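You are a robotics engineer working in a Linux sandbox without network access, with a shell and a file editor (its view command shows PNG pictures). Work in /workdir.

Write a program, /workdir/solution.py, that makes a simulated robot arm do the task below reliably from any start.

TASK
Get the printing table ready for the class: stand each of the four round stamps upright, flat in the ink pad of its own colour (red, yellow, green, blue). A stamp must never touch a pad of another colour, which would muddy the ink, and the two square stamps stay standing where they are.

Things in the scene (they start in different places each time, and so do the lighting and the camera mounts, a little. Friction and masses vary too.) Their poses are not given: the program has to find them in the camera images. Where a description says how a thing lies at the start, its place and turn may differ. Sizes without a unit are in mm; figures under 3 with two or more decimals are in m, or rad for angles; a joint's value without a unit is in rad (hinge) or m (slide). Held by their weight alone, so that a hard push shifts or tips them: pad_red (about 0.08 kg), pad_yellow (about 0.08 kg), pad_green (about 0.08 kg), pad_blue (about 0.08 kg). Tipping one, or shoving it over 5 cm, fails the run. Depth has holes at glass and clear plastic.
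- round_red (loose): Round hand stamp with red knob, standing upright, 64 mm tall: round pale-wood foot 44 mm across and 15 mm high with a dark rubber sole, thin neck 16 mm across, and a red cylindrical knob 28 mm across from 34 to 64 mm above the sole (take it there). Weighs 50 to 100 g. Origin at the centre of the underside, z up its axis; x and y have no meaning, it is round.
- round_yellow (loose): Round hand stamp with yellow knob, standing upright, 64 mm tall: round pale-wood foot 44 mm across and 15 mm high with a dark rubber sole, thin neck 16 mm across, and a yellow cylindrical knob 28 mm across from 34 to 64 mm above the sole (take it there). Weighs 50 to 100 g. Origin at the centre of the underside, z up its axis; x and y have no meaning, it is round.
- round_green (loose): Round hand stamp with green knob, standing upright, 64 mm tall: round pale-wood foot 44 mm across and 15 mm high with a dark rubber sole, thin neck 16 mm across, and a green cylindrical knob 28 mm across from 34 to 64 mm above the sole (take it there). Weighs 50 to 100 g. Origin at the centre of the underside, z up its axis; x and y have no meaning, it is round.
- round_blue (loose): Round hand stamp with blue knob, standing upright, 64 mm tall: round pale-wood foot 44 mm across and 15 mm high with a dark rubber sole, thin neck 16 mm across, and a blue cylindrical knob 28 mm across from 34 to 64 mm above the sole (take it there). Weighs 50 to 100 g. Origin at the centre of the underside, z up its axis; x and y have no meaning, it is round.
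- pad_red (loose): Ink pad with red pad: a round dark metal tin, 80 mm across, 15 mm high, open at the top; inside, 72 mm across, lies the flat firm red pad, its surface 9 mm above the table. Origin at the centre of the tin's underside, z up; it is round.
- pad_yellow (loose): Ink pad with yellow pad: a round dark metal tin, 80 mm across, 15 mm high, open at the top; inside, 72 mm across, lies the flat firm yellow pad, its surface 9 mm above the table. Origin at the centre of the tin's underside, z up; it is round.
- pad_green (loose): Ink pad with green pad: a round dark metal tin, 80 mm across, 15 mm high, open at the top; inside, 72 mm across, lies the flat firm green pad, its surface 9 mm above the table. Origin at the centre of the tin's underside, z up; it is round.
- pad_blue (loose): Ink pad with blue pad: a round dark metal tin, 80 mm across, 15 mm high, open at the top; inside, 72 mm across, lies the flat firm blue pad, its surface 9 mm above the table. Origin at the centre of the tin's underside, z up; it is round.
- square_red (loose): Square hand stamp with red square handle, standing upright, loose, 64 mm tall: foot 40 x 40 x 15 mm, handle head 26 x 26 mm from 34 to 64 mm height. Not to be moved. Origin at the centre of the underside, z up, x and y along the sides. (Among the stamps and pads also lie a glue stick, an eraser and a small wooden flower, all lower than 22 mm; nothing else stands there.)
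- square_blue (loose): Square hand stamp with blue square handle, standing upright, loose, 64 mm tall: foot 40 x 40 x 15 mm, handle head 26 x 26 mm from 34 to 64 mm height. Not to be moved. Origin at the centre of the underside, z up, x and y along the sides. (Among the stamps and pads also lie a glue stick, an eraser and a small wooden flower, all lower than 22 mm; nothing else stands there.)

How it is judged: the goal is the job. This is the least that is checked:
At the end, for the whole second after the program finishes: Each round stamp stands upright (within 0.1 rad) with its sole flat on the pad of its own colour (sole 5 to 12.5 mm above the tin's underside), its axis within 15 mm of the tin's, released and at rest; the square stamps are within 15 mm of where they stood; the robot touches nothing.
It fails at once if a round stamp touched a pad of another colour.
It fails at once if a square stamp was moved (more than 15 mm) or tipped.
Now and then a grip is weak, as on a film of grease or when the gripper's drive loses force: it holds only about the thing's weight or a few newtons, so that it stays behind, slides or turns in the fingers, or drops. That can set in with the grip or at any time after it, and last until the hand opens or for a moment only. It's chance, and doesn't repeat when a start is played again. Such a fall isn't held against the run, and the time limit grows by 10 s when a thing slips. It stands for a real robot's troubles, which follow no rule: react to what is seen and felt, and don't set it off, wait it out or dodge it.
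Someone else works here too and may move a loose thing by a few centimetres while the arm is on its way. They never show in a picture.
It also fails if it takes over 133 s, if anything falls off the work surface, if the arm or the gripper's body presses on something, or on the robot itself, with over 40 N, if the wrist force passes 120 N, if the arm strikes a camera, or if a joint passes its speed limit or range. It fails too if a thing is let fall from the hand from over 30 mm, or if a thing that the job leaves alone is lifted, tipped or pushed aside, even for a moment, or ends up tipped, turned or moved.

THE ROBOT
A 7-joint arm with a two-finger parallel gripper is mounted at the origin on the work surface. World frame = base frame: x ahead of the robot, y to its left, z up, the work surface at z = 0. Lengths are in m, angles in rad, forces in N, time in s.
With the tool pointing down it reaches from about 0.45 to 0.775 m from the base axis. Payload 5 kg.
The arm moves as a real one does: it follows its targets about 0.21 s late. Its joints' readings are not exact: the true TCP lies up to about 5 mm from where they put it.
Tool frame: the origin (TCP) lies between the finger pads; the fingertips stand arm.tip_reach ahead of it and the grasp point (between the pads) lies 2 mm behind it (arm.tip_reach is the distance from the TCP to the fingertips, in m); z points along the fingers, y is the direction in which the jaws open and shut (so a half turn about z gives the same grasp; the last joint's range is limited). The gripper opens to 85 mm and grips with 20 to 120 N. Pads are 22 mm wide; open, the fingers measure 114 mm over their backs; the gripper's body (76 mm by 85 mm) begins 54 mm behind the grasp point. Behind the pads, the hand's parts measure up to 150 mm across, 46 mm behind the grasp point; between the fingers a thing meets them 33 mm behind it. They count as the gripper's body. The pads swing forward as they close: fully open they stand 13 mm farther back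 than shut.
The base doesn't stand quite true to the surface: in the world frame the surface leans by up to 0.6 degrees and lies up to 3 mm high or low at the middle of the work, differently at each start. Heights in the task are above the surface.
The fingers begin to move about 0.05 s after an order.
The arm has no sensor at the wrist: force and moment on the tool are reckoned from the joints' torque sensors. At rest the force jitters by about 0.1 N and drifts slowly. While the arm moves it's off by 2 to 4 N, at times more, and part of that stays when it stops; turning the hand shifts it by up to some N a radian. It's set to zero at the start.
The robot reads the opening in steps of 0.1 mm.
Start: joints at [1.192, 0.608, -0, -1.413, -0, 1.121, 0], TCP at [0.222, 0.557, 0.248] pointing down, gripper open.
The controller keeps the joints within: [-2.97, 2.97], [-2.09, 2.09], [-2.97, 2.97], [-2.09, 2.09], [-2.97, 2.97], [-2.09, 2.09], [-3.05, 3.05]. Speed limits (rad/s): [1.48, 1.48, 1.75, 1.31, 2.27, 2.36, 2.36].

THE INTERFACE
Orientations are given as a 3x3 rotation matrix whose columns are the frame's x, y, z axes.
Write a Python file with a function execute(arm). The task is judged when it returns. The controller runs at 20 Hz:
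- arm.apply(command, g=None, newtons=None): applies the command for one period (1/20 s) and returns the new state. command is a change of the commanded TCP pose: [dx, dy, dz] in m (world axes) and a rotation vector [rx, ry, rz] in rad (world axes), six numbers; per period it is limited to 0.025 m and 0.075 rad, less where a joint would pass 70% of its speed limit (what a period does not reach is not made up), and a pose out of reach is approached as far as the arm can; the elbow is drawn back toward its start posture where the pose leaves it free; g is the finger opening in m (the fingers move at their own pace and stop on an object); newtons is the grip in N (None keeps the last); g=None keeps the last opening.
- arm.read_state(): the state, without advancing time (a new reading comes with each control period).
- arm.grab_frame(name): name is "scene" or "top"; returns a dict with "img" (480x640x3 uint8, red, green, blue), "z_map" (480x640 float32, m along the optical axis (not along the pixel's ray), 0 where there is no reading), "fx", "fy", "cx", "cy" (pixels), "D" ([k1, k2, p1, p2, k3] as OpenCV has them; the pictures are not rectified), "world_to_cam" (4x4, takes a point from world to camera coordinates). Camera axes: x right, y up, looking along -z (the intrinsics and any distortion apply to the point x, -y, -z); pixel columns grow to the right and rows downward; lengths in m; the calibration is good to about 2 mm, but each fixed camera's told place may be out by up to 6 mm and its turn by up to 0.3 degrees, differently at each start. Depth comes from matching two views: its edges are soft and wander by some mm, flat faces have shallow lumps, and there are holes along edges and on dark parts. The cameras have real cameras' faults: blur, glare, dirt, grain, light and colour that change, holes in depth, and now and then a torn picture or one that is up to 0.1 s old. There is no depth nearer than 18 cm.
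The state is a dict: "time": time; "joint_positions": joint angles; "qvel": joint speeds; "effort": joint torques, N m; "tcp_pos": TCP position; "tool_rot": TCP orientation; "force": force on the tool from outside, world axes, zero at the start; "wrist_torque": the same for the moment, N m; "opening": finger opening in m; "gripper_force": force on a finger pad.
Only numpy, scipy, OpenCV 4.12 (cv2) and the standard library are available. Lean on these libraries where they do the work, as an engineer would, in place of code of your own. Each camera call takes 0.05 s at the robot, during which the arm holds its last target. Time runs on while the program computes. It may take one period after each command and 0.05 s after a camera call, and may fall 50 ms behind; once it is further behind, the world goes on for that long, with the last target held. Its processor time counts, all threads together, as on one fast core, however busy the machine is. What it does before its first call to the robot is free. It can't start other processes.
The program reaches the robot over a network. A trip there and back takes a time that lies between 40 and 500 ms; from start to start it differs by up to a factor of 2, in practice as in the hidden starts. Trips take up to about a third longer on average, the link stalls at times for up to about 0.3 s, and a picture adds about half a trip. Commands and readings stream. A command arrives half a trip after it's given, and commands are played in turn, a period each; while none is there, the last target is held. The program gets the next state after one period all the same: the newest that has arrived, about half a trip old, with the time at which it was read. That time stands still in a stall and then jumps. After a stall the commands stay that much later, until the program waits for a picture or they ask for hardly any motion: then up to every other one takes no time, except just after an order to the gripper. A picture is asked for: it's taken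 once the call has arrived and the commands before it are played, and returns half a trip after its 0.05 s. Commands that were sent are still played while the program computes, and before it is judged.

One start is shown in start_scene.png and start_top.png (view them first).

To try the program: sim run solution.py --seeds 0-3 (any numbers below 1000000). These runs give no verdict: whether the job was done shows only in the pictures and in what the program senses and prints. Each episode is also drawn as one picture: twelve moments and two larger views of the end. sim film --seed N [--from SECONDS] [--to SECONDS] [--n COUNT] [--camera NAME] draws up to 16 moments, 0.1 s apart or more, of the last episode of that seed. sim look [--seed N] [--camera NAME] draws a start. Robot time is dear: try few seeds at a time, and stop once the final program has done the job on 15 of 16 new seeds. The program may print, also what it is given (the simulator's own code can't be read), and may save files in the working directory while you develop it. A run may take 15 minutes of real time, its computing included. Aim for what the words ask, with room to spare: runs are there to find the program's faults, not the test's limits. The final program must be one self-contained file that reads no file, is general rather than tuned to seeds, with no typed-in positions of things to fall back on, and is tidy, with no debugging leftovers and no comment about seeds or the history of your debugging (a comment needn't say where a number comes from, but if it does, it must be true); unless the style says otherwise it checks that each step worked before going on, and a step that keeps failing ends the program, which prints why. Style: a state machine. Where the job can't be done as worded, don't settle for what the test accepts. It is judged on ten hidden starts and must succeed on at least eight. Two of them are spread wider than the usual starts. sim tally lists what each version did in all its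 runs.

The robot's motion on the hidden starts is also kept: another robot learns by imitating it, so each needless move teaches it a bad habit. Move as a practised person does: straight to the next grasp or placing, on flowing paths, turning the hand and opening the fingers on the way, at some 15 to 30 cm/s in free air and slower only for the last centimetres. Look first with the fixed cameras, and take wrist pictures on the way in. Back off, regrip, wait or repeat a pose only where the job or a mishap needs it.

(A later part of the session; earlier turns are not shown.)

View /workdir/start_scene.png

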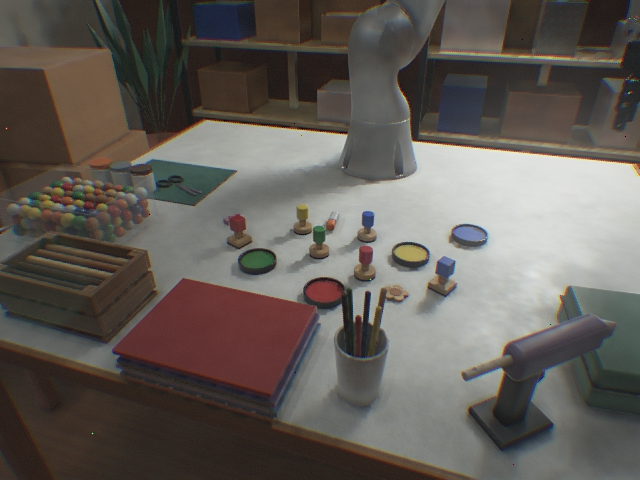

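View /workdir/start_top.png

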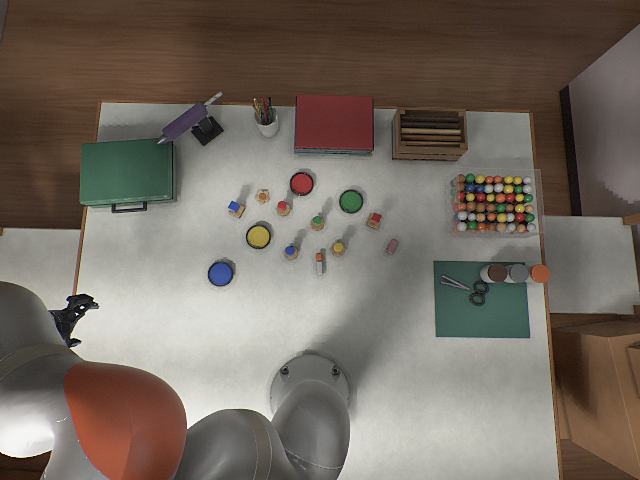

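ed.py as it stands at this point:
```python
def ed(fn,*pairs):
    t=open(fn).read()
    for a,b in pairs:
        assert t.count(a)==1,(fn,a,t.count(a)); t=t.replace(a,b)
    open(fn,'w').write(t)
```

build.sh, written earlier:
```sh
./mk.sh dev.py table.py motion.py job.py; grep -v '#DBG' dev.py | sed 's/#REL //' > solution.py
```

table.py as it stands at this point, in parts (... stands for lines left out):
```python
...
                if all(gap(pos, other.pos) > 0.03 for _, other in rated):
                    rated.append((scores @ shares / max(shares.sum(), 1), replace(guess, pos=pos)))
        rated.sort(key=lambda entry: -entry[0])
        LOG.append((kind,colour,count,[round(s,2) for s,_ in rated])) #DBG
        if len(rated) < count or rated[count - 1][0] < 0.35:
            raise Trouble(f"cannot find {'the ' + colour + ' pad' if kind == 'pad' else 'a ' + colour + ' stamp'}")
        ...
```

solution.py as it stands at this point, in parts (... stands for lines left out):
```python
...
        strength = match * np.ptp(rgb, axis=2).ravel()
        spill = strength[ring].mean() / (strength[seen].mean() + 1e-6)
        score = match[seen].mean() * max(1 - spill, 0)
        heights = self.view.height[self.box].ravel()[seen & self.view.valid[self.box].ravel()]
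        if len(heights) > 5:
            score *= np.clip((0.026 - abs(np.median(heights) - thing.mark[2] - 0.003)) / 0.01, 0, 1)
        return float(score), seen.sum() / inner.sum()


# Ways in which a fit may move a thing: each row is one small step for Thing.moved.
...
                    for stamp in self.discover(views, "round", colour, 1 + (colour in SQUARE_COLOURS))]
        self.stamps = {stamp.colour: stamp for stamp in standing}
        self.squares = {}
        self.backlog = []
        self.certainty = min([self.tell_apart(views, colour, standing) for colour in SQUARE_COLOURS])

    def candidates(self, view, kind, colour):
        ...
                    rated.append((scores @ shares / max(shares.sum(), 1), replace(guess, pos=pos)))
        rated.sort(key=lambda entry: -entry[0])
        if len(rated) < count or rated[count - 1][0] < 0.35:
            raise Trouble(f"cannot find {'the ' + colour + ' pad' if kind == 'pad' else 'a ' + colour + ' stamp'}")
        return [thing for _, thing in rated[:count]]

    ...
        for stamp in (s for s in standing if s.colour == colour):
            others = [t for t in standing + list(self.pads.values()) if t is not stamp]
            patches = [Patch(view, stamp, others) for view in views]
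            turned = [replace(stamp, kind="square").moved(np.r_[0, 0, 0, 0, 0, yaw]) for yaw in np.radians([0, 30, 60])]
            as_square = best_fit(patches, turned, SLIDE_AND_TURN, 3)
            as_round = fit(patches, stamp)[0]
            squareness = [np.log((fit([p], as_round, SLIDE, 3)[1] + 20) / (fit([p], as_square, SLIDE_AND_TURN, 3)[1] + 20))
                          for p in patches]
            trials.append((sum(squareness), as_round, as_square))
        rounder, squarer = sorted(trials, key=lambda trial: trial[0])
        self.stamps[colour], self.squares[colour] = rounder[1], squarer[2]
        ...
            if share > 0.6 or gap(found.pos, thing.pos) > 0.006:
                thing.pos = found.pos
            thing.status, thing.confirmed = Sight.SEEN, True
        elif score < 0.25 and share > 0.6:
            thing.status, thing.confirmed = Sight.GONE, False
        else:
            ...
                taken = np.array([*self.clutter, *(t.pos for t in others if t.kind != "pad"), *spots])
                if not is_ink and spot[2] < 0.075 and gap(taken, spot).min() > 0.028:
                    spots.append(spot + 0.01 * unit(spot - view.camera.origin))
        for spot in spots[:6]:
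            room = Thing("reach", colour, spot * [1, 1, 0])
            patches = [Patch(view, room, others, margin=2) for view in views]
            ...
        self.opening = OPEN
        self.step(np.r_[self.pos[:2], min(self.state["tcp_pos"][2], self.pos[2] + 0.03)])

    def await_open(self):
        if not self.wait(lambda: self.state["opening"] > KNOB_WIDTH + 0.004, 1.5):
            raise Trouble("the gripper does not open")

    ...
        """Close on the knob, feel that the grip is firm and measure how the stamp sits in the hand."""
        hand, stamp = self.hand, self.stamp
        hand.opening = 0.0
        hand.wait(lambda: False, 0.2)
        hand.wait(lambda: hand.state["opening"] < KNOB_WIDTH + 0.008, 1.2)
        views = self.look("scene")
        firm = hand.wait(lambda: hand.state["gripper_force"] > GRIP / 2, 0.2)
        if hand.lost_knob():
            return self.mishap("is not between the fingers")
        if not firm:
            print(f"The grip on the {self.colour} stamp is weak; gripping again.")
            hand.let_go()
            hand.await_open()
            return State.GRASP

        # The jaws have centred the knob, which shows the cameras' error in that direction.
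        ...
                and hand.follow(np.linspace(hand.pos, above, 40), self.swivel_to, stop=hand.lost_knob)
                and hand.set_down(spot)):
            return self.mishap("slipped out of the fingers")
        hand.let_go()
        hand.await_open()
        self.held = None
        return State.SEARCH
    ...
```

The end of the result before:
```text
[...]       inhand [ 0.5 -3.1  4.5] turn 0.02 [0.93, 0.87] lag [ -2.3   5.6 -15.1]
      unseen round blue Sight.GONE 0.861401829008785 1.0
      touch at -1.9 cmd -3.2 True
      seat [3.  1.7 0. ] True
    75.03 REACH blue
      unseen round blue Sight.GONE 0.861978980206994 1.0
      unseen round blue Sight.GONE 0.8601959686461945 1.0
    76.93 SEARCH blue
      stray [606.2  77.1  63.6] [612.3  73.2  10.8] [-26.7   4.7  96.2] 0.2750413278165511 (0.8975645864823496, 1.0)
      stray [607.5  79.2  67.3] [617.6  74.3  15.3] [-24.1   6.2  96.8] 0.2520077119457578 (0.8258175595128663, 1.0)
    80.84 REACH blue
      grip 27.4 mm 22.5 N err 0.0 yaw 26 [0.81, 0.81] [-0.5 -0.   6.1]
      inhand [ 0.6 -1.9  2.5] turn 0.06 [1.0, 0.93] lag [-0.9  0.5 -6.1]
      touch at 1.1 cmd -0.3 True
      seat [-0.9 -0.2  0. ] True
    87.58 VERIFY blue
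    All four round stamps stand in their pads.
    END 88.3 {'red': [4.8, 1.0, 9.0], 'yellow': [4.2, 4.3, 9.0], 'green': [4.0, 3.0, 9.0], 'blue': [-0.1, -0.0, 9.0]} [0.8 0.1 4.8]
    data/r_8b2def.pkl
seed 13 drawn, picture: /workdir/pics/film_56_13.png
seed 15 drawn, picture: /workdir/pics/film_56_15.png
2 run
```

```bash
cd /workdir; python3 - <<'E'
from ed import ed
ed('vision.py',('''        heights = self.view.height[self.box].ravel()[seen & self.view.valid[self.box].ravel()]
        if len(heights) > 5:
            score *= np.clip((0.026 - abs(np.median(heights) - thing.mark[2] - 0.003)) / 0.01, 0, 1)
        return float(score), seen.sum() / inner.sum()
''','''        if (height := self.height_of(seen)) is not None:
            score *= np.clip((0.026 - abs(height - thing.mark[2] - 0.003)) / 0.01, 0, 1)
        return float(score), seen.sum() / inner.sum()

    def height_of(self, mask):
        heights = self.view.height[self.box].ravel()[mask & self.view.valid[self.box].ravel()]
        return np.median(heights) if len(heights) > 5 else None

    def shows_relief(self, thing):
        """Whether the depth shows the thing, as it does even where glare hides its colour."""
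        height = self.height_of((self.draw(thing)[2] == 1) & self.visible)
        return height is not None and height > (0.5 if thing.kind == "pad" else 0.8) * thing.mark[2]
'''))
ed('table.py',("        elif score < 0.25 and share > 0.6:","        elif score < 0.25 and share > 0.6 and not any(patch.shows_relief(thing) for patch in patches):"),
("for spot in spots[:6]:","for spot in sorted(spots, key=lambda spot: gap(spot, self.stamps[colour].pos))[:8]:"),
("colour,count,[round","colour,count,[round"),
('''            raise Trouble(f"cannot find {'the ' + colour + ' pad' if kind == 'pad' else 'a ' + colour + ' stamp'}")''','''            raise Trouble(f"cannot find a {colour} {'pad' if kind == 'pad' else 'stamp'}")'''),
('''            turned = [replace(stamp, kind="square").moved(np.r_[0, 0, 0, 0, 0, yaw]) for yaw in np.radians([0, 30, 60])]
''','''            turned = [replace(stamp, kind="square").moved(np.r_[0, 0, 0, yaw * UP]) for yaw in np.radians([0, 30, 60])]
'''),
('''            squareness = [np.log((fit([p], as_round, SLIDE, 3)[1] + 20) / (fit([p], as_square, SLIDE_AND_TURN, 3)[1] + 20))
                          for p in patches]
''','''            squareness = [np.log(20 + fit([patch], as_round, SLIDE, 3)[1])
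                          - np.log(20 + fit([patch], as_square, SLIDE_AND_TURN, 3)[1]) for patch in patches]
'''),
("        self.backlog = []\n","        self.backlog = []  # pairs of views and a thing yet to be tracked in them\n"))
ed('job.py',('''        hand.wait(lambda: False, 0.2)
        hand.wait(lambda: hand.state["opening"] < KNOB_WIDTH + 0.008, 1.2)
''','''        hand.wait(lambda: hand.state["opening"] < KNOB_WIDTH + 0.008, 1.5)
'''),
('''            hand.let_go()
            hand.await_open()
            return State.GRASP''','''            hand.let_go()
            hand.await_open(play=0.01)
            return State.GRASP'''))
ed('motion.py',("    def await_open(self):","    def await_open(self, play=0.004):"),("KNOB_WIDTH + 0.004, 1.5","KNOB_WIDTH + play, 1.5"))
E
bash build.sh; wc -l solution.py; awk 'length>120{print FILENAME": "FNR}' solution.py; sed -n '/^class Trouble/,/^# The arm/p' solution.py
```

```bash
cd /workdir; sed -n '/^TIME_LIMIT/,$p' solution.py
```

```bash
cd /workdir; sim run dev.py --seeds 17,22,29,32 > o.txt; grep -v "CHOOSE\|LOWER\|PLACE\|GRASP\|CARRY" o.txt; python3 - <<'E'
import re,pickle,numpy as np,cv2
ims=[]
for n in re.findall(r'data/r_\w+.pkl',open('o.txt').read()):
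    T=pickle.load(open(n,'rb'))[0]; t,i=np.unique([s['time'] for p,s in T],return_index=True); P=np.array([s['tcp_pos'] for p,s in T])[i]
    v=np.linalg.norm(np.diff(P,axis=0),axis=1)/np.diff(t); im=np.full((300,1900,3),255,np.uint8)
    for pts,c in ((np.c_[t[1:]*38,290-v*800],(0,0,255)),(np.c_[t*38,290-P[:,2]*1100],(255,0,0)),(np.c_[1670-P[:,1]*500,400-P[:,0]*500],(0,0,0))): cv2.polylines(im,[pts.astype(np.int32)],False,c,1,cv2.LINE_AA)
    ims.append(im)
cv2.imwrite('v0.png',np.vstack(ims))
E
```

View /workdir/v0.png

```text
1238 solution.py
solution.py: 1066
class Trouble(Exception):
    """Something that the present step cannot put right."""


def sighting(patches, thing):
    """Agreement of a thing with all views that show it, and the best share of it in sight."""
    scores, shares = np.array([patch.agreement(thing) for patch in patches]).T
    return float(scores @ shares / (shares.sum() + 1e-6)), float(shares.max())


def tall_clutter(view):
    """Points on whatever stands around the work and is too wide to be a stamp."""
    cell = 0.01
    tall = view.valid & (view.height > 0.03) & (view.height < 0.2)
    points = view.camera.origin + view.camera.rays[tall] * view.depth[tall, None]
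    points = points[(np.abs(points[:, :2]) < 1).all(1) & (points[:, 0] > 0.2)]
    heights = np.zeros((int(2 / cell),) * 2)
    np.maximum.at(heights, tuple(((points[:, :2] + 1) / cell).astype(int).T), points[:, 2])
    labels, _ = ndimage.label(heights > 0, np.ones((3, 3)))
    wide = (np.bincount(labels.ravel())[labels] * cell ** 2 > 0.0055) & (labels > 0)
    return np.c_[(np.argwhere(wide) + 0.5) * cell - 1, heights[wide]]


class Table:
    """What stands where."""

    def __init__(self, frames):
        self.cameras = {name: Camera(frame) for name, frame in frames.items()}
        views = [View(self.cameras[name], frames[name]) for name in ("top", "scene")]
        self.clutter = tall_clutter(views[0])
        self.clutter_index = cKDTree(self.clutter[:, :2])
        self.pads = {colour: self.discover(views, "pad", colour, 1)[0] for colour in HUES}
        self.align_cameras(views)
        standing = [stamp for colour in HUES
                    for stamp in self.discover(views, "round", colour, 1 + (colour in SQUARE_COLOURS))]
        self.stamps = {stamp.colour: stamp for stamp in standing}
        self.squares = {}
        self.backlog = []  # pairs of views and a thing yet to be tracked in them
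        self.certainty = min([self.tell_apart(views, colour, standing) for colour in SQUARE_COLOURS])

    def candidates(self, view, kind, colour):
        """Upright things of this kind and colour that the view may show."""
        if kind == "pad":
            spots = view.spots(colour, -0.004, 0.022, 0.07, 0.012)
        else:
            spots = view.spots(colour, 0.03, 0.085, KNOB_WIDTH, KNOB_CENTRE)
        return [Thing(kind, colour, spot * [1, 1, 0]) for spot in spots
                if not (gap(self.clutter, spot) < 0.02).any()]

    def discover(self, views, kind, colour, count):
        """The best matches for a thing, each placed midway between where the views have it."""
        tried, rated = [], []
        for view in views:
            for guess in self.candidates(view, kind, colour)[:count + 2]:
                if any(gap(guess.pos, pos) < 0.03 for pos in tried):
                    continue
                if sum(score > 0.8 for score, _ in rated) >= count:
                    break
                tried.append(guess.pos)
                patches = [Patch(v, guess, margin=7) for v in views]
                fits = [fit([patch], guess)[0] for patch in patches]
                scores, shares = np.array([p.agreement(f) for p, f in zip(patches, fits)]).T
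                weights = (scores * shares) ** 2 + 1e-6
                pos = np.average([f.pos for f in fits], axis=0, weights=weights)
                if all(gap(pos, other.pos) > 0.03 for _, other in rated):
                    rated.append((scores @ shares / max(shares.sum(), 1), replace(guess, pos=pos)))
        rated.sort(key=lambda entry: -entry[0])
        if len(rated) < count or rated[count - 1][0] < 0.35:
            raise Trouble(f"cannot find a {colour} {'pad' if kind == 'pad' else 'stamp'}")
        return [thing for _, thing in rated[:count]]

    def align_cameras(self, views):
        """Shift both cameras until they agree on where the pads are."""
        top, scene = ([fit([Patch(view, pad)], pad)[0].pos for pad in self.pads.values()] for view in views)
        offsets = np.subtract(top, scene)
        offset = np.median(offsets, axis=0)
        if np.linalg.norm(offset) > 0.028 or (gap(offsets, offset) > 0.005).sum() > 1:
            raise Trouble("the two cameras disagree about the pads")
        views[0].camera.origin -= offset / 2
        views[1].camera.origin += offset / 2

    def tell_apart(self, views, colour, standing):
        """Decide which of two stamps of a colour is the square one. Returns by how clear a margin."""
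        trials = []
        for stamp in (s for s in standing if s.colour == colour):
            others = [t for t in standing + list(self.pads.values()) if t is not stamp]
            patches = [Patch(view, stamp, others) for view in views]
            turned = [replace(stamp, kind="square").moved(np.r_[0, 0, 0, yaw * UP]) for yaw in np.radians([0, 30, 60])]
            as_square = best_fit(patches, turned, SLIDE_AND_TURN, 3)
            as_round = fit(patches, stamp)[0]
            squareness = [np.log(20 + fit([patch], as_round, SLIDE, 3)[1])
                          - np.log(20 + fit([patch], as_square, SLIDE_AND_TURN, 3)[1]) for patch in patches]
            trials.append((sum(squareness), as_round, as_square))
        rounder, squarer = sorted(trials, key=lambda trial: trial[0])
        self.stamps[colour], self.squares[colour] = rounder[1], squarer[2]
        return squarer[0] - rounder[0]

    def things(self, but=None):
        return [t for group in (self.pads, self.squares, self.stamps) for t in group.values() if t is not but]

    def surface(self, points):
        """World height of the surface; the cameras tell its lean better than its level."""
        slope_x, slope_y, level = np.mean([camera.plane for camera in self.cameras.values()], axis=0)
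        return (points - WORK_CENTRE) @ [slope_x, slope_y, 0] + np.clip(0.4 * level, -0.003, 0.003)

    def is_placed(self, colour):
        stamp = self.stamps[colour]
        return gap(stamp.pos, self.pads[colour].pos) < PLACED_WITHIN and stamp.is_upright

    def is_on_a_rim(self, stamp):
        return any(PLACED_WITHIN < gap(stamp.pos, pad.pos) < TIN_RADIUS + FOOT_RADIUS for pad in self.pads.values())

    def refresh(self, views, but=None):
        """Bring every thing up to date from new pictures."""
        self.backlog.clear()
        for thing in self.things(but):
            self.track(views, thing)

    def catch_up(self):
        """Do one piece of the picture work that was put off until the arm moves again."""
        if self.backlog:
            self.track(*self.backlog.pop(0))

    def track(self, views, thing, closely=False):
        """Look for a thing where it was, then nearby, and note the outcome in thing.status."""
        others = self.things(but=thing)
        patches = [Patch(view, thing, others) for view in views]
        score, share = sighting(patches, thing)
        found = fit(patches, thing, rounds=4)[0] if share > 0.3 else thing
        if score < 0.75 or share < 0.1 or gap(found.pos, thing.pos) > 0.0025 or closely:
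            match = self.best_match(views, thing, others, include_old=share > 0.3)
            if match is not None:
                found, score, share = match
        if score > 0.45 and share > 0.6 and found.pos[2] > 0.001 and self.leans_on_rim(patches, found):
            thing.status, thing.confirmed = Sight.GONE, False
        elif score > 0.45 and share > 0.2:
            if share > 0.6 or gap(found.pos, thing.pos) > 0.006:
                thing.pos = found.pos
            thing.status, thing.confirmed = Sight.SEEN, True
        elif score < 0.25 and share > 0.6 and not any(patch.shows_relief(thing) for patch in patches):
            thing.status, thing.confirmed = Sight.GONE, False
        else:
            thing.status = Sight.HIDDEN

    def leans_on_rim(self, patches, stamp):
        """Whether a stamp taken to stand flat in its pad fits the views far better with its foot on the rim."""
        if not stamp.is_upright:
            return False
        leaning, misfit = fit(patches, stamp, SLIDE_AND_LEAN)
        return (leaning.tilt > 0.15 and gap(leaning.pos, self.pads[stamp.colour].pos) > 0.014
                and misfit < 0.92 * fit(patches, stamp)[1])

    def best_match(self, views, thing, others, include_old):
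        """The pose near a thing's last one that the views bear out best, with its sighting; or None."""
        guesses = [thing] if include_old else []
        if thing.pos[2] < 0.001:
            rivals = [t for t in others if t.colour == thing.colour and (t.kind == "pad") == (thing.kind == "pad")]
            for view in views:
                for guess in self.candidates(view, thing.kind, thing.colour):
                    if (gap(guess.pos, thing.pos) < 0.12 and all(gap(guess.pos, t.pos) > 0.03 for t in rivals)
                            and all(gap(guess.pos, g.pos) > 0.008 for g in guesses)):
                        guesses.append(replace(thing, pos=guess.pos))
        matches = []
        for guess in guesses[:3]:
            # A stamp's stacked parts can fool a fit along the line of sight, so try several starts.
            patches = [Patch(view, guess, others, margin=8) for view in views]
            along = unit((guess.pos - views[0].camera.origin) * [1, 1, 0])
            offsets = (0,) if thing.kind == "pad" else (0, -0.012, 0.012)
            found = best_fit(patches, [replace(guess, pos=guess.pos + d * along) for d in offsets], rounds=4)
            patches = [Patch(view, found, others) for view in views]
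            found = fit(patches, found, rounds=4)[0]
            score, share = sighting(patches, found)
            if score > 0.45 and share > (0.25 if include_old else 0.6):
                matches.append((found, score))
        if not matches:
            return None
        best = max(matches, key=lambda match: match[1])[0]
        patches = [Patch(view, best, others, margin=7) for view in views]
        best = best_fit(patches, [found for found, _ in matches if gap(found.pos, best.pos) < 0.03])
        return best, *sighting(patches, best)

    def grounded(self, thing):
        """An upright round stamp put at the height of what is under it: its pad or the table."""
        if thing.kind != "round":
            return thing
        on_pad = gap(thing.pos, self.pads[thing.colour].pos) < TIN_RADIUS
        return replace(thing, pos=np.r_[thing.pos[:2], INK_HEIGHT * on_pad], rot=np.eye(3))

    def find_stray(self, views, colour):
        """A round stamp wherever it is, or None. It takes two views to make out one that lies."""
        others = self.things(but=self.stamps[colour])
        pad = self.pads[colour]
        spots = []
        for lowest, view in itertools.product((0.035, 0.016)[:len(views)], views):
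            for spot in view.spots(colour, lowest, 0.09, KNOB_WIDTH):
                is_ink = gap(spot, pad.pos) < TIN_RADIUS and spot[2] < 0.018
                taken = np.array([*self.clutter, *(t.pos for t in others if t.kind != "pad"), *spots])
                if not is_ink and spot[2] < 0.075 and gap(taken, spot).min() > 0.028:
                    spots.append(spot + 0.01 * unit(spot - view.camera.origin))
        for spot in sorted(spots, key=lambda spot: gap(spot, self.stamps[colour].pos))[:8]:
            room = Thing("reach", colour, spot * [1, 1, 0])
            patches = [Patch(view, room, others, margin=2) for view in views]
            if spot[2] > 0.036 or len(views) == 1:
                axes = [UP]
            else:
                axes = [unit(np.array([np.cos(a), np.sin(a), LYING_SLOPE])) for a in np.arange(12) * np.pi / 6]
            starts = [Thing("round", colour, spot - KNOB_CENTRE * axis, swing(UP, axis)) for axis in axes]
            starts = sorted((fit(patches, start, SLIDE, 3) for start in starts), key=lambda r: r[1])[:3]
            if len(views) == 1:
                starts = [fit(patches, self.grounded(starts[0][0]))]
            freedom = TUMBLE if len(views) > 1 else SLIDE_AND_LEAN
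            stamp = best_fit(patches, [start for start, _ in starts], freedom, 12)
            patches = [Patch(view, stamp, others) for view in views]
            if stamp.tilt < 0.15:
                stamp = fit(patches, self.grounded(stamp))[0]
            score, share = sighting(patches, stamp)
            if score > 0.4 and share > 0.4:
                return stamp
        return None


# The arm.
```

```text
TIME_LIMIT = 128.0
MAX_TRIES = 6  # of any one step for one stamp
TRAVEL_HEIGHT = 0.122
# Where the arm has a point less where the cameras have it: in x, in y and away from the base.
USUAL_BIAS = np.array([0.0, 0.0, 0.003])


class State(Enum):
    SURVEY = auto()
    CHOOSE = auto()
    REACH = auto()
    LOWER = auto()
    GRASP = auto()
    SWIVEL = auto()
    CARRY = auto()
    FIND_PAD = auto()
    PLACE = auto()
    SEARCH = auto()
    VERIFY = auto()
    DONE = auto()


class Job:
    """The state machine: each state is a method that returns the next state."""

    def __init__(self, arm):
        self.arm = arm
        self.hand = Hand(arm)
        self.home = self.hand.pos
        self.table = None
        self.colour = None  # of the stamp being dealt with
        self.grasp_pose = None  # of the tool, for that stamp
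        self.swivel_to = None  # tool orientation, if that stamp lies and has to be turned first
        self.held = None  # that stamp in the tool frame, while gripped
        self.bias = USUAL_BIAS
        self.bias_samples = []

    def run(self):
        state, tries = State.SURVEY, Counter()
        while state is not State.DONE:
            tries[state, self.colour] += 1
            if state is not State.CHOOSE and tries[state, self.colour] > MAX_TRIES:
                raise Trouble(f"{state.name} keeps failing" + (f" for the {self.colour} stamp" if self.colour else ""))
            if self.hand.state["time"] > TIME_LIMIT and state in (State.REACH, State.SEARCH):
                raise Trouble("out of time")
            state = getattr(self, state.name.lower())()

    # States.

    def survey(self):
        """Find all stamps and pads before the arm gets in the way."""
        try:
            self.table = Table({name: self.arm.grab_frame(name) for name in ("top", "scene")})
            if self.table.certainty < 0.12:
                raise Trouble("cannot tell round from square")
        except Trouble as trouble:
            print(f"Looking again: {trouble}.")
            return State.SURVEY
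        self.hand.meanwhile = self.table.catch_up
        return State.CHOOSE

    def choose(self):
        """Take next the stamp that begins the shortest round of those left."""
        table = self.table
        left = [colour for colour in HUES if not table.is_placed(colour)]
        if not left:
            return State.VERIFY

        def empty_travel(order):
            starts = [self.hand.pos] + [table.pads[colour].pos for colour in order]
            return sum(gap(start, table.stamps[colour].pos) for start, colour in zip(starts, order))

        for colour in dict.fromkeys(order[0] for order in sorted(itertools.permutations(left), key=empty_travel)):
            if pose := plan_grasp(table, table.stamps[colour], self.commanded_pose()):
                self.colour, self.grasp_pose, self.swivel_to = colour, pose, None
                return State.REACH
        for stamp in (table.stamps[colour] for colour in left):
            if stamp.is_lying and (plan := plan_swivel(table, stamp, self.commanded_pose())):
                self.colour, (self.grasp_pose, self.swivel_to) = stamp.colour, plan
                return State.REACH
        raise Trouble(f"no room or reach to move these stamps: {', '.join(left)}")

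    def reach(self):
        """Go to just above the stamp and see that it is still there."""
        pos, rot = self.grasp_pose
        expected = self.stamp.pos
        self.travel(np.r_[pos[:2], max(pos[2], KNOB_CENTRE) + HOVER], rot, end_speed=0.08)
        if not self.stamp.is_upright:
            self.hand.settle(height_within=0.01)
            return State.LOWER
        self.look_at(self.stamp)
        if self.stamp.status is Sight.GONE:
            return State.SEARCH
        if gap(self.stamp.pos, expected) > 0.012:
            print(f"The {self.colour} stamp has been moved.")
            self.grasp_pose = plan_grasp(self.table, self.stamp, self.commanded_pose())
            return State.CHOOSE if self.grasp_pose is None else State.REACH
        self.grasp_pose = pos + self.stamp.pos - expected, rot
        return State.LOWER

    def lower(self):
        """Bring the open fingers down beside the knob."""
        hand, stamp = self.hand, self.stamp
        hand.keep_up()
        goal = self.to_arm(self.grasp_pose[0])
        bumped = hand.feeler(8.0)
        careful = 0.008 if stamp.is_lying else 0.0  # the fingertips come close to the table
        if not hand.follow(descent(hand.pos, goal + careful * UP), braking=0.35, stop=bumped):
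            return self.mishap("was bumped by the fingers")
        if careful and not hand.creep(careful, 0.006, bumped):
            hand.step(np.r_[hand.pos[:2], hand.state["tcp_pos"][2] + 0.005])
        hand.wait(lambda: bumped() or hand.state["tcp_pos"][2] < hand.pos[2] + 0.008, 1.0)
        if bumped() and not careful:
            return self.mishap("was bumped by the fingers")
        hand.settle(height_within=0.008)
        return State.GRASP

    def grasp(self):
        """Close on the knob, feel that the grip is firm and measure how the stamp sits in the hand."""
        hand, stamp = self.hand, self.stamp
        hand.opening = 0.0
        hand.wait(lambda: hand.state["opening"] < KNOB_WIDTH + 0.008, 1.5)
        views = self.look("scene")
        firm = hand.wait(lambda: hand.state["gripper_force"] > GRIP / 2, 0.2)
        if hand.lost_knob():
            return self.mishap("is not between the fingers")
        if not firm:
            print(f"The grip on the {self.colour} stamp is weak; gripping again.")
            hand.let_go()
            hand.await_open(play=0.01)
            return State.GRASP

        # The jaws have centred the knob, which shows the cameras' error in that direction.
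        pos, rot = self.tool_pose()
        jaws = rot[:, 1]
        patches = [Patch(views[0], stamp, self.table.things(but=stamp), margin=7)]
        centred = fit(patches, stamp, np.array([np.r_[0.001 * jaws, 0, 0, 0]]))[0]
        error = (pos - centred.mark) @ jaws
        if stamp.is_upright and abs(error) < 0.015 and sighting(patches, centred)[0] > 0.5:
            self.learn_bias(jaws, error)
        self.held = in_hand(stamp, *self.tool_pose())
        self.held.pos[1] -= self.held.mark[1]
        self.table.refresh(views, but=stamp)
        return State.CARRY if self.swivel_to is None else State.SWIVEL

    def swivel(self):
        """Lift a lying stamp, turn it and lay it down again on the same spot."""
        hand, spot = self.hand, self.hand.pos
        crowded = any(gap(t.pos, spot) < 0.1 for t in self.table.things(but=self.stamp) if t.kind != "pad")
        above = spot + (0.085 if crowded else 0.035) * UP
        if not (hand.follow(np.linspace(spot, above - 0.008 * UP, 20), end_speed=0.03, stop=hand.lost_knob)
                and hand.follow(np.linspace(hand.pos, above, 40), self.swivel_to, stop=hand.lost_knob)
                and hand.set_down(spot)):
            return self.mishap("slipped out of the fingers")
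        hand.let_go()
        hand.await_open()
        self.held = None
        return State.SEARCH

    def carry(self):
        """Bring the stamp to just above its pad; see that the pad is there and the stamp has not slid."""
        hand, pad = self.hand, self.table.pads[self.colour]
        expected = pad.pos
        cost, (pos, rot) = plan_placing(self.table, self.held, self.commanded_pose())
        if cost >= UNFIT:
            raise Trouble(f"no room or reach at the {self.colour} pad")
        hang = pos[2] - INK_HEIGHT
        righting = (hand.rot @ self.held.axis)[2] < 0.9
        cruises = [hang + 0.1] if righting else [hang + 0.052, hang + 0.095]
        route = plan_route(self.table, self.to_table(hand.pos), pos + 0.028 * UP, cruises, self.stamp, hang)
        if not hand.follow(self.to_arm(route), rot, end_speed=0.05, stop=hand.lost_knob):
            return self.mishap("slipped out of the fingers")
        views = self.look_at(pad)
        if hand.lost_knob():
            return self.mishap("slipped out of the fingers")
        if pad.status is Sight.GONE:
            return State.FIND_PAD
        if self.has_shifted(views[0]):
            print(f"The {self.colour} stamp has shifted in the fingers.")
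            if (hand.rot @ self.held.axis)[2] < np.cos(0.15):
                return State.CARRY
        if gap(pad.pos, expected) > 0.012:
            print(f"The {self.colour} pad has been moved.")
            return State.CARRY
        return State.PLACE

    def find_pad(self):
        """Swing the loaded hand aside so that both cameras can look for a pad that is no longer there."""
        hand, pad = self.hand, self.table.pads[self.colour]
        print(f"The {self.colour} pad is not where it was.")
        aside = Rotation.from_euler("z", -0.55 if pad.pos[1] > 0.1 else 0.55).apply(0.55 * unit(pad.pos))
        hang = -(hand.rot @ self.held.pos)[2]
        route = plan_route(self.table, self.to_table(hand.pos), aside + (hang + 0.1) * UP, [hang + 0.1], self.stamp, hang)
        if not hand.follow(self.to_arm(route), stop=hand.lost_knob):
            return self.mishap("slipped out of the fingers")
        hand.settle(height_within=0.005)
        self.table.refresh(self.look("top", "scene"), but=self.stamp)
        return State.CARRY if pad.status is Sight.SEEN else State.FIND_PAD

    def place(self):
        """Lower the stamp until the pad carries it, and look at it while the fingers open."""
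        hand, table = self.hand, self.table
        hand.keep_up()
        seat = table.pads[self.colour].pos + INK_HEIGHT * UP
        if not hand.set_down(self.to_arm(seat - hand.rot @ self.held.pos)):
            return self.mishap("slipped out of the fingers")
        hand.let_go()
        self.held = None
        stamp = table.stamps[self.colour] = Thing("round", self.colour, seat)
        patches = [Patch(view, stamp, table.things(but=stamp)) for view in self.look("scene")]
        seen = fit(patches, stamp)[0]
        stamp.confirmed = gap(seen.pos, seat) < PLACED_WITHIN and sighting(patches, seen)[0] > 0.45
        hand.await_open()
        return State.CHOOSE

    def search(self):
        """Find a stray stamp: from here if it is plain to see, else with the arm out of the way."""
        self.rise()
        self.hand.settle(height_within=0.005)
        views, pad = self.look("scene"), self.table.pads[self.colour]
        stamp = self.table.find_stray(views, self.colour)
        if stamp is None or not stamp.is_upright or self.table.is_on_a_rim(stamp) or not pad.confirmed:
            stamp = None
            for bearing in self.bearings_clear_of(self.stamp.pos):
                self.stand_aside(bearing)
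                views = self.look("top", "scene")
                self.table.refresh(views, but=self.stamp)
                stamp = self.table.find_stray(views, self.colour)
                if stamp is not None:
                    break
        if stamp is None:
            return State.SEARCH
        self.table.stamps[self.colour] = stamp
        return State.CHOOSE

    def verify(self):
        """Lift clear and see that every stamp stands in its pad."""
        self.rise()
        for name in ("scene", "top"):
            self.table.refresh(self.look(name))
            doubtful = [colour for colour, stamp in self.table.stamps.items() if not stamp.confirmed]
            if not doubtful:
                return State.DONE if all(map(self.table.is_placed, HUES)) else State.CHOOSE
        self.colour = doubtful[0]
        return State.SEARCH

    # Frames.

    @property
    def stamp(self):
        return self.table.stamps[self.colour]

    def arm_offset(self, points):
        outward = points * [1, 1, 0] / gap(points, BASE)[..., None]
        return self.bias * [1, 1, 0] + self.bias[2] * outward + self.table.surface(points)[..., None] * UP

    def to_arm(self, points):
        return points + self.arm_offset(points)

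    def to_table(self, points):
        return points - self.arm_offset(points)

    def commanded_pose(self):
        return self.to_table(self.hand.pos), self.hand.rot

    def tool_pose(self):
        """The measured pose of the tool in the table frame."""
        return self.to_table(self.hand.state["tcp_pos"]), self.hand.state["tool_rot"]

    def learn_bias(self, direction, error):
        """Take in the error left over in one direction at the stamp being gripped."""
        effect = np.r_[direction[:2], direction @ unit(self.stamp.pos)]
        self.bias_samples.append(np.r_[effect, error + (self.bias - USUAL_BIAS) @ effect])
        effects, errors = np.split(np.array(self.bias_samples), [3], axis=1)
        self.bias = USUAL_BIAS + np.linalg.solve(effects.T @ effects + 0.4 * np.eye(3), effects.T @ errors[:, 0])

    # Senses.

    def look(self, *names):
        views = []
        for name in names:
            frame = self.arm.grab_frame(name)
            self.hand.state = self.arm.read_state()
            hand = hand_corners(*self.tool_pose(), self.hand.state["opening"])
            views.append(View(self.table.cameras[name], frame, hand[:4]))
        if self.held is not None:
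            self.carry_along()
        return views

    def look_at(self, thing):
        """Find a thing again with the scene camera, or else with both. The others are updated on the move."""
        for names in (["scene"], ["scene", "top"]):
            views = self.look(*names)
            self.table.track(views, thing, closely=True)
            if thing.status is Sight.SEEN:
                break
        self.table.backlog = [(views, other) for other in self.table.things(but=thing) if other is not self.stamp]
        return views

    def carry_along(self):
        """Move the record of the held stamp to where the hand has it."""
        pos, rot = self.tool_pose()
        self.stamp.pos, self.stamp.rot = pos + rot @ self.held.pos, rot @ self.held.rot

    def has_shifted(self, view):
        """Whether the stamp has slid or turned in the fingers; if so, measure it again with the arm at rest."""
        for at_rest in (False, True):
            if at_rest:
                self.hand.settle()
                view, = self.look("scene")
            pos, rot = self.tool_pose()
            jaws = rot[:, 1]
            freedom = np.array([STEPS[2], np.r_[0.001 * jaws, 0, 0, 0], np.r_[0, 0, 0, 0.03 * jaws]])
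            patches = [Patch(view, self.stamp, self.table.things(but=self.stamp), margin=10)]
            starts = [self.stamp.moved(np.r_[0, 0, -drop, 0, 0, 0]) for drop in (0, 0.013)]
            seen = best_fit(patches, starts, freedom[:2], 4)
            slid = self.stamp.pos[2] - seen.pos[2]
            turned = fit(patches, seen, freedom, 5)[0]
            angle = turn_angles(turned.rot, self.stamp.rot)
            if angle > 0.35:
                seen = turned
            if (slid < 0.004 and angle <= 0.35) or sighting(patches, seen)[0] < 0.4:
                return False
        self.held = in_hand(seen, pos, rot)
        return True

    # Moves with the empty hand.

    def travel(self, pos, rot, end_speed=0.0):
        start = self.to_table(self.hand.pos)
        short_hop = gap(start, pos) < 0.07 and start[2] > pos[2] - 0.005
        self.hand.opening = OPEN
        route = plan_route(self.table, start, pos, [pos[2] if short_hop else TRAVEL_HEIGHT])
        self.hand.follow(self.to_arm(route), rot, end_speed)

    def rise(self):
        lift = TRAVEL_HEIGHT - self.to_table(self.hand.pos)[2]
        if lift > 0.005:
            self.hand.follow(np.linspace(self.hand.pos, self.hand.pos + lift * UP, 20))

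    def bearings_clear_of(self, pos):
        """Directions from the base in which the arm should leave a place open to both cameras."""
        start, near = np.arctan2(self.home[1], self.home[0]), np.arctan2(pos[1], pos[0]) + 0.8
        return [near, start] if near < start - 0.1 else [start]

    def stand_aside(self, bearing):
        heading = Rotation.from_euler("z", bearing).as_matrix()
        self.travel(heading @ [0.52, 0, self.home[2]], heading @ DOWN)
        self.hand.settle(height_within=0.01)

    def mishap(self, what):
        print(f"The {self.colour} stamp {what}.")
        if self.held is not None:
            self.carry_along()
        self.held = None
        self.hand.opening = OPEN
        return State.SEARCH


def execute(arm):
    try:
        Job(arm).run()
        print("All four round stamps stand in their pads.")
    except Trouble as trouble:
        print(f"Stopped: {trouble}.")
```

```text
seed 17: ran (31.93 s, 1.61 s of it while the program computed)
  peaks (forces smoothed over 0.04 s; joint_speed as a share of its limit): {'wrist_N': 29.31, 'joint_speed': 0.59}
  printed:
    0.00 SURVEY None
      cert 0.58 [-9.1  6.6  0. ]
    0.00 REACH yellow
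      grip 27.5 mm 20.9 N err 2.4 yaw 40 [0.85, 0.86] [-2.7  1.7 17. ]
      inhand [ 2.7 -4.5  4.7] turn 0.01 [0.97, 0.79] lag [ 5.2 12.3 -7. ]
      touch at 0.7 cmd -0.5 True
      seat [ 1.1 -0.6  0. ] True
    8.73 REACH blue
      grip 27.4 mm 21.7 N err -0.2 yaw 30 [0.97, 0.97] [-0.8  0.  14.7]
      inhand [-0.1  0.2  2. ] turn 0.06 [0.72, 0.91] lag [  5.    1.5 -15.4]
      touch at 1.5 cmd -0.0 True
      seat [0.1 1.9 0. ] True
    14.68 REACH green
      grip 27.4 mm 21.4 N err -0.8 yaw 20 [0.85, 0.75] [ 0.8 -0.2  8. ]
      inhand [-1.2  3.3  5.5] turn 0.17 [0.7, 0.75] lag [  3.1  -5.8 -14.4]
      touch at -0.5 cmd -1.4 True
      seat [-3.6 -2.6  0. ] True
    22.15 REACH red
      grip 27.5 mm 20.7 N err -0.8 yaw 20 [0.98, 0.77] [ 0.6  1.3 12.6]
      inhand [ 1.2 -3.2  6.4] turn 0.04 [0.91, 0.74] lag [ -1.6   5.7 -14.4]
      touch at -0.4 cmd -1.4 True
      seat [3.5 2.9 0. ] True
    29.73 VERIFY red
    All four round stamps stand in their pads.
    END 30.4 {'red': [4.4, 3.7, 9.0], 'yellow': [3.1, 2.4, 9.0], 'green': [-2.0, -2.2, 9.0], 'blue': [0.9, 2.1, 9.0]} [ 0.9 -0.1  4.1]
    data/r_dfd84c.pkl
seed 22: ran (33.35 s, 1.82 s of it while the program computed)
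  peaks (forces smoothed over 0.04 s; joint_speed as a share of its limit): {'wrist_N': 39.85, 'joint_speed': 0.58}
  printed:
    0.00 SURVEY None
      cert 0.49 [-0.6 -6.5  0. ]
    0.00 REACH red
      unseen round red Sight.HIDDEN 0.3027388406327414 1.0
      unseen round red Sight.HIDDEN 0.25933955007817455 1.0
      grip 27.4 mm 20.5 N err -1.4 yaw 30 [0.33, 0.84] [-1.1  0.2  6.1]
      inhand [ 1.6 -4.4  8.3] turn 0.06 [0.24, 0.61] lag [-1.9  7.2 -4.9]
      touch at 0.0 cmd -1.1 True
      seat [ 1.5 -0.4  0. ] False
    9.64 REACH green
      unseen round red Sight.HIDDEN 0.4098734333196209 1.0
      grip 27.4 mm 21.0 N err 0.3 yaw 20 [0.82, 0.91] [-2.3  0.4  6.6]
      unseen round red Sight.HIDDEN 0.42065667763662684 1.0
      inhand [ 1.2 -3.2  0.8] turn 0.17 [0.31, 0.9] lag [-10.4   2.5  -6.1]
      unseen round red Sight.HIDDEN 0.4223379143682472 1.0
      touch at -1.2 cmd -2.6 True
      seat [-2.9  0.7  0. ] False
    16.77 REACH blue
      unseen round red Sight.HIDDEN 0.4157051459327325 1.0
      grip 27.4 mm 20.7 N err 0.9 yaw 20 [0.94, 1.0] [-2.3  2.   4.8]
      unseen round red Sight.HIDDEN 0.42432936316338893 1.0
      inhand [ 1.3 -7.2  8.2] turn 0.30 [0.21, 0.54] lag [-2.  12.  -5.7]
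      unseen round red Sight.HIDDEN 0.4351284623000503 1.0
      unseen round green Sight.HIDDEN 0.36282100754222796 1.0
      touch at 0.7 cmd -0.6 True
      seat [-0.3 -1.3  0. ] True
    23.49 REACH yellow
      unseen pad blue Sight.HIDDEN 0.44740355594632164 0.27392120075046905
      unseen round red Sight.HIDDEN 0.40347017233930643 1.0
      grip 27.4 mm 20.4 N err -1.7 yaw 10 [0.97, 0.88] [-2.8  1.1  9.8]
      unseen round red Sight.HIDDEN 0.41057465146186284 1.0
      inhand [ 1.  -5.7  2.4] turn 0.19 [0.78, 0.75] lag [-6.5  6.3 -5.4]
      unseen round green Sight.HIDDEN 0.352455621169562 1.0
      touch at -1.0 cmd -2.3 True
      seat [ 2.2 -0.8  0. ] True
    31.01 VERIFY yellow
      unseen round red Sight.HIDDEN 0.4095523136170132 1.0
      unseen round green Sight.HIDDEN 0.3459576187011185 1.0
    All four round stamps stand in their pads.
    END 31.8 {'red': [1.4, -0.5, 9.0], 'yellow': [3.2, -1.4, 9.0], 'green': [-1.0, 0.5, 9.0], 'blue': [2.5, -1.3, 9.0]} [0.4 0.2 3.6]
    data/r_da42a1.pkl
seed 29: ran (28.13 s, 1.67 s of it while the program computed)
  peaks (forces smoothed over 0.04 s; joint_speed as a share of its limit): {'wrist_N': 23.06, 'joint_speed': 0.57}
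  printed:
    0.00 SURVEY None
      cert 0.63 [-9.5  1.8  0. ]
    0.00 REACH blue
      unseen round green Sight.HIDDEN 0.40661452282311455 1.0
      grip 27.5 mm 20.8 N err -4.8 yaw 20 [0.93, 0.78] [-0.8 -5.1 14.7]
      unseen round green Sight.HIDDEN 0.289214679466656 1.0
      inhand [ 1.3 -3.7  7.5] turn 0.03 [0.99, 0.68] lag [ 7.5  4.3 -7.9]
      touch at -0.4 cmd -1.4 True
      seat [-2.3  0.1  0. ] True
    7.43 REACH green
      grip 27.5 mm 20.4 N err -0.4 yaw 20 [0.86, 1.0] [ 0.8 -4.1  7.3]
      inhand [ 0.9 -2.4  8.9] turn 0.05 [0.85, 0.71] lag [ 7.8  5.8 -7.3]
      touch at 1.1 cmd -0.3 True
      seat [-2.5 -0.9  0. ] True
    13.28 REACH red
      unseen round green Sight.HIDDEN 0.43836712844446585 0.9807692307692307
      grip 27.5 mm 21.3 N err 0.6 yaw 20 [0.96, 1.0] [-2.7 -5.5 19. ]
      inhand [-1.6  4.3  6.7] turn 0.00 [0.86, 0.7] lag [ 7.9 -5.5 -7.1]
      touch at 1.3 cmd -0.2 True
      seat [-1.1  0.1  0. ] True
    18.88 REACH yellow
      grip 27.5 mm 19.9 N err 1.7 yaw 20 [0.81, 0.79] [-2.2 -3.1 13.5]
      inhand [ 2.5 -6.8  5.9] turn 0.06 [0.42, 0.61] lag [-7.5 10.5 -6. ]
      touch at -0.8 cmd -1.7 True
      seat [ 0.4 -0.1  0. ] False
    25.87 VERIFY yellow
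    All four round stamps stand in their pads.
    END 26.5 {'red': [1.1, 2.1, 9.0], 'yellow': [-2.2, -3.0, 9.0], 'green': [2.4, 1.1, 9.0], 'blue': [0.8, -0.0, 9.0]} [-1.2  3.2  3.5]
    data/r_5af536.pkl
seed 32: ran (33.05 s, 1.39 s of it while the program computed)
  peaks (forces smoothed over 0.04 s; joint_speed as a share of its limit): {'wrist_N': 36.82, 'joint_speed': 0.47}
  printed:
    0.00 SURVEY None
      cert 0.30 [-0.   7.7  0. ]
    0.00 REACH yellow
      grip 27.4 mm 20.6 N err 4.7 yaw 40 [0.82, 0.75] [-5.   0.9 15.2]
      inhand [ 3.9 -6.7  5.4] turn 0.13 [0.75, 0.59] lag [-7.1 10.3 -5.4]
      touch at 0.8 cmd -0.9 True
      seat [0.4 0.9 0. ] True
    9.79 REACH red
      grip 27.4 mm 20.8 N err 1.1 yaw 30 [0.98, 0.95] [-1.7  2.3  6.5]
      inhand [ 2.7 -4.6  7.9] turn 0.09 [0.9, 0.62] lag [ 4.1  9.1 -4.7]
      touch at 1.2 cmd -0.3 True
      seat [1.9 1.4 0. ] True
    17.07 REACH green
      grip 27.4 mm 20.6 N err 0.2 yaw 30 [0.89, 0.99] [-3.3  0.3  6.2]
      inhand [ 1.5 -4.1  4.3] turn 0.34 [0.58, 0.76] lag [  1.9   3.7 -10.6]
      touch at 0.4 cmd -0.9 True
      seat [0.4 0.9 0. ] True
    24.38 REACH blue
      grip 27.4 mm 20.8 N err -1.4 yaw 40 [0.68, 0.38] [-1.8  0.2  5.9]
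      inhand [ 1.3 -6.3  6.1] turn 0.09 [0.53, 0.58] lag [-1.1  4.5 -4. ]
      unseen round green Sight.HIDDEN 0.4380676538017005 1.0
      touch at 0.2 cmd -1.1 True
      seat [-3.3  1.9  0. ] False
    30.68 VERIFY blue
      unseen pad blue Sight.HIDDEN 0.24812876415490764 0.2751798561151079
    All four round stamps stand in their pads.
    END 31.4 {'red': [4.1, 2.9, 9.0], 'yellow': [1.4, 1.9, 9.0], 'green': [4.7, 2.3, 9.0], 'blue': [1.4, 2.6, 9.0]} [ 0.7 -1.6  5.7]
    data/r_24dcc3.pkl
seed 17 drawn, picture: /workdir/pics/film_60_17.png
seed 22 drawn, picture: /workdir/pics/film_60_22.png
seed 29 drawn, picture: /workdir/pics/film_60_29.png
seed 32 drawn, picture: /workdir/pics/film_60_32.png
4 run
```

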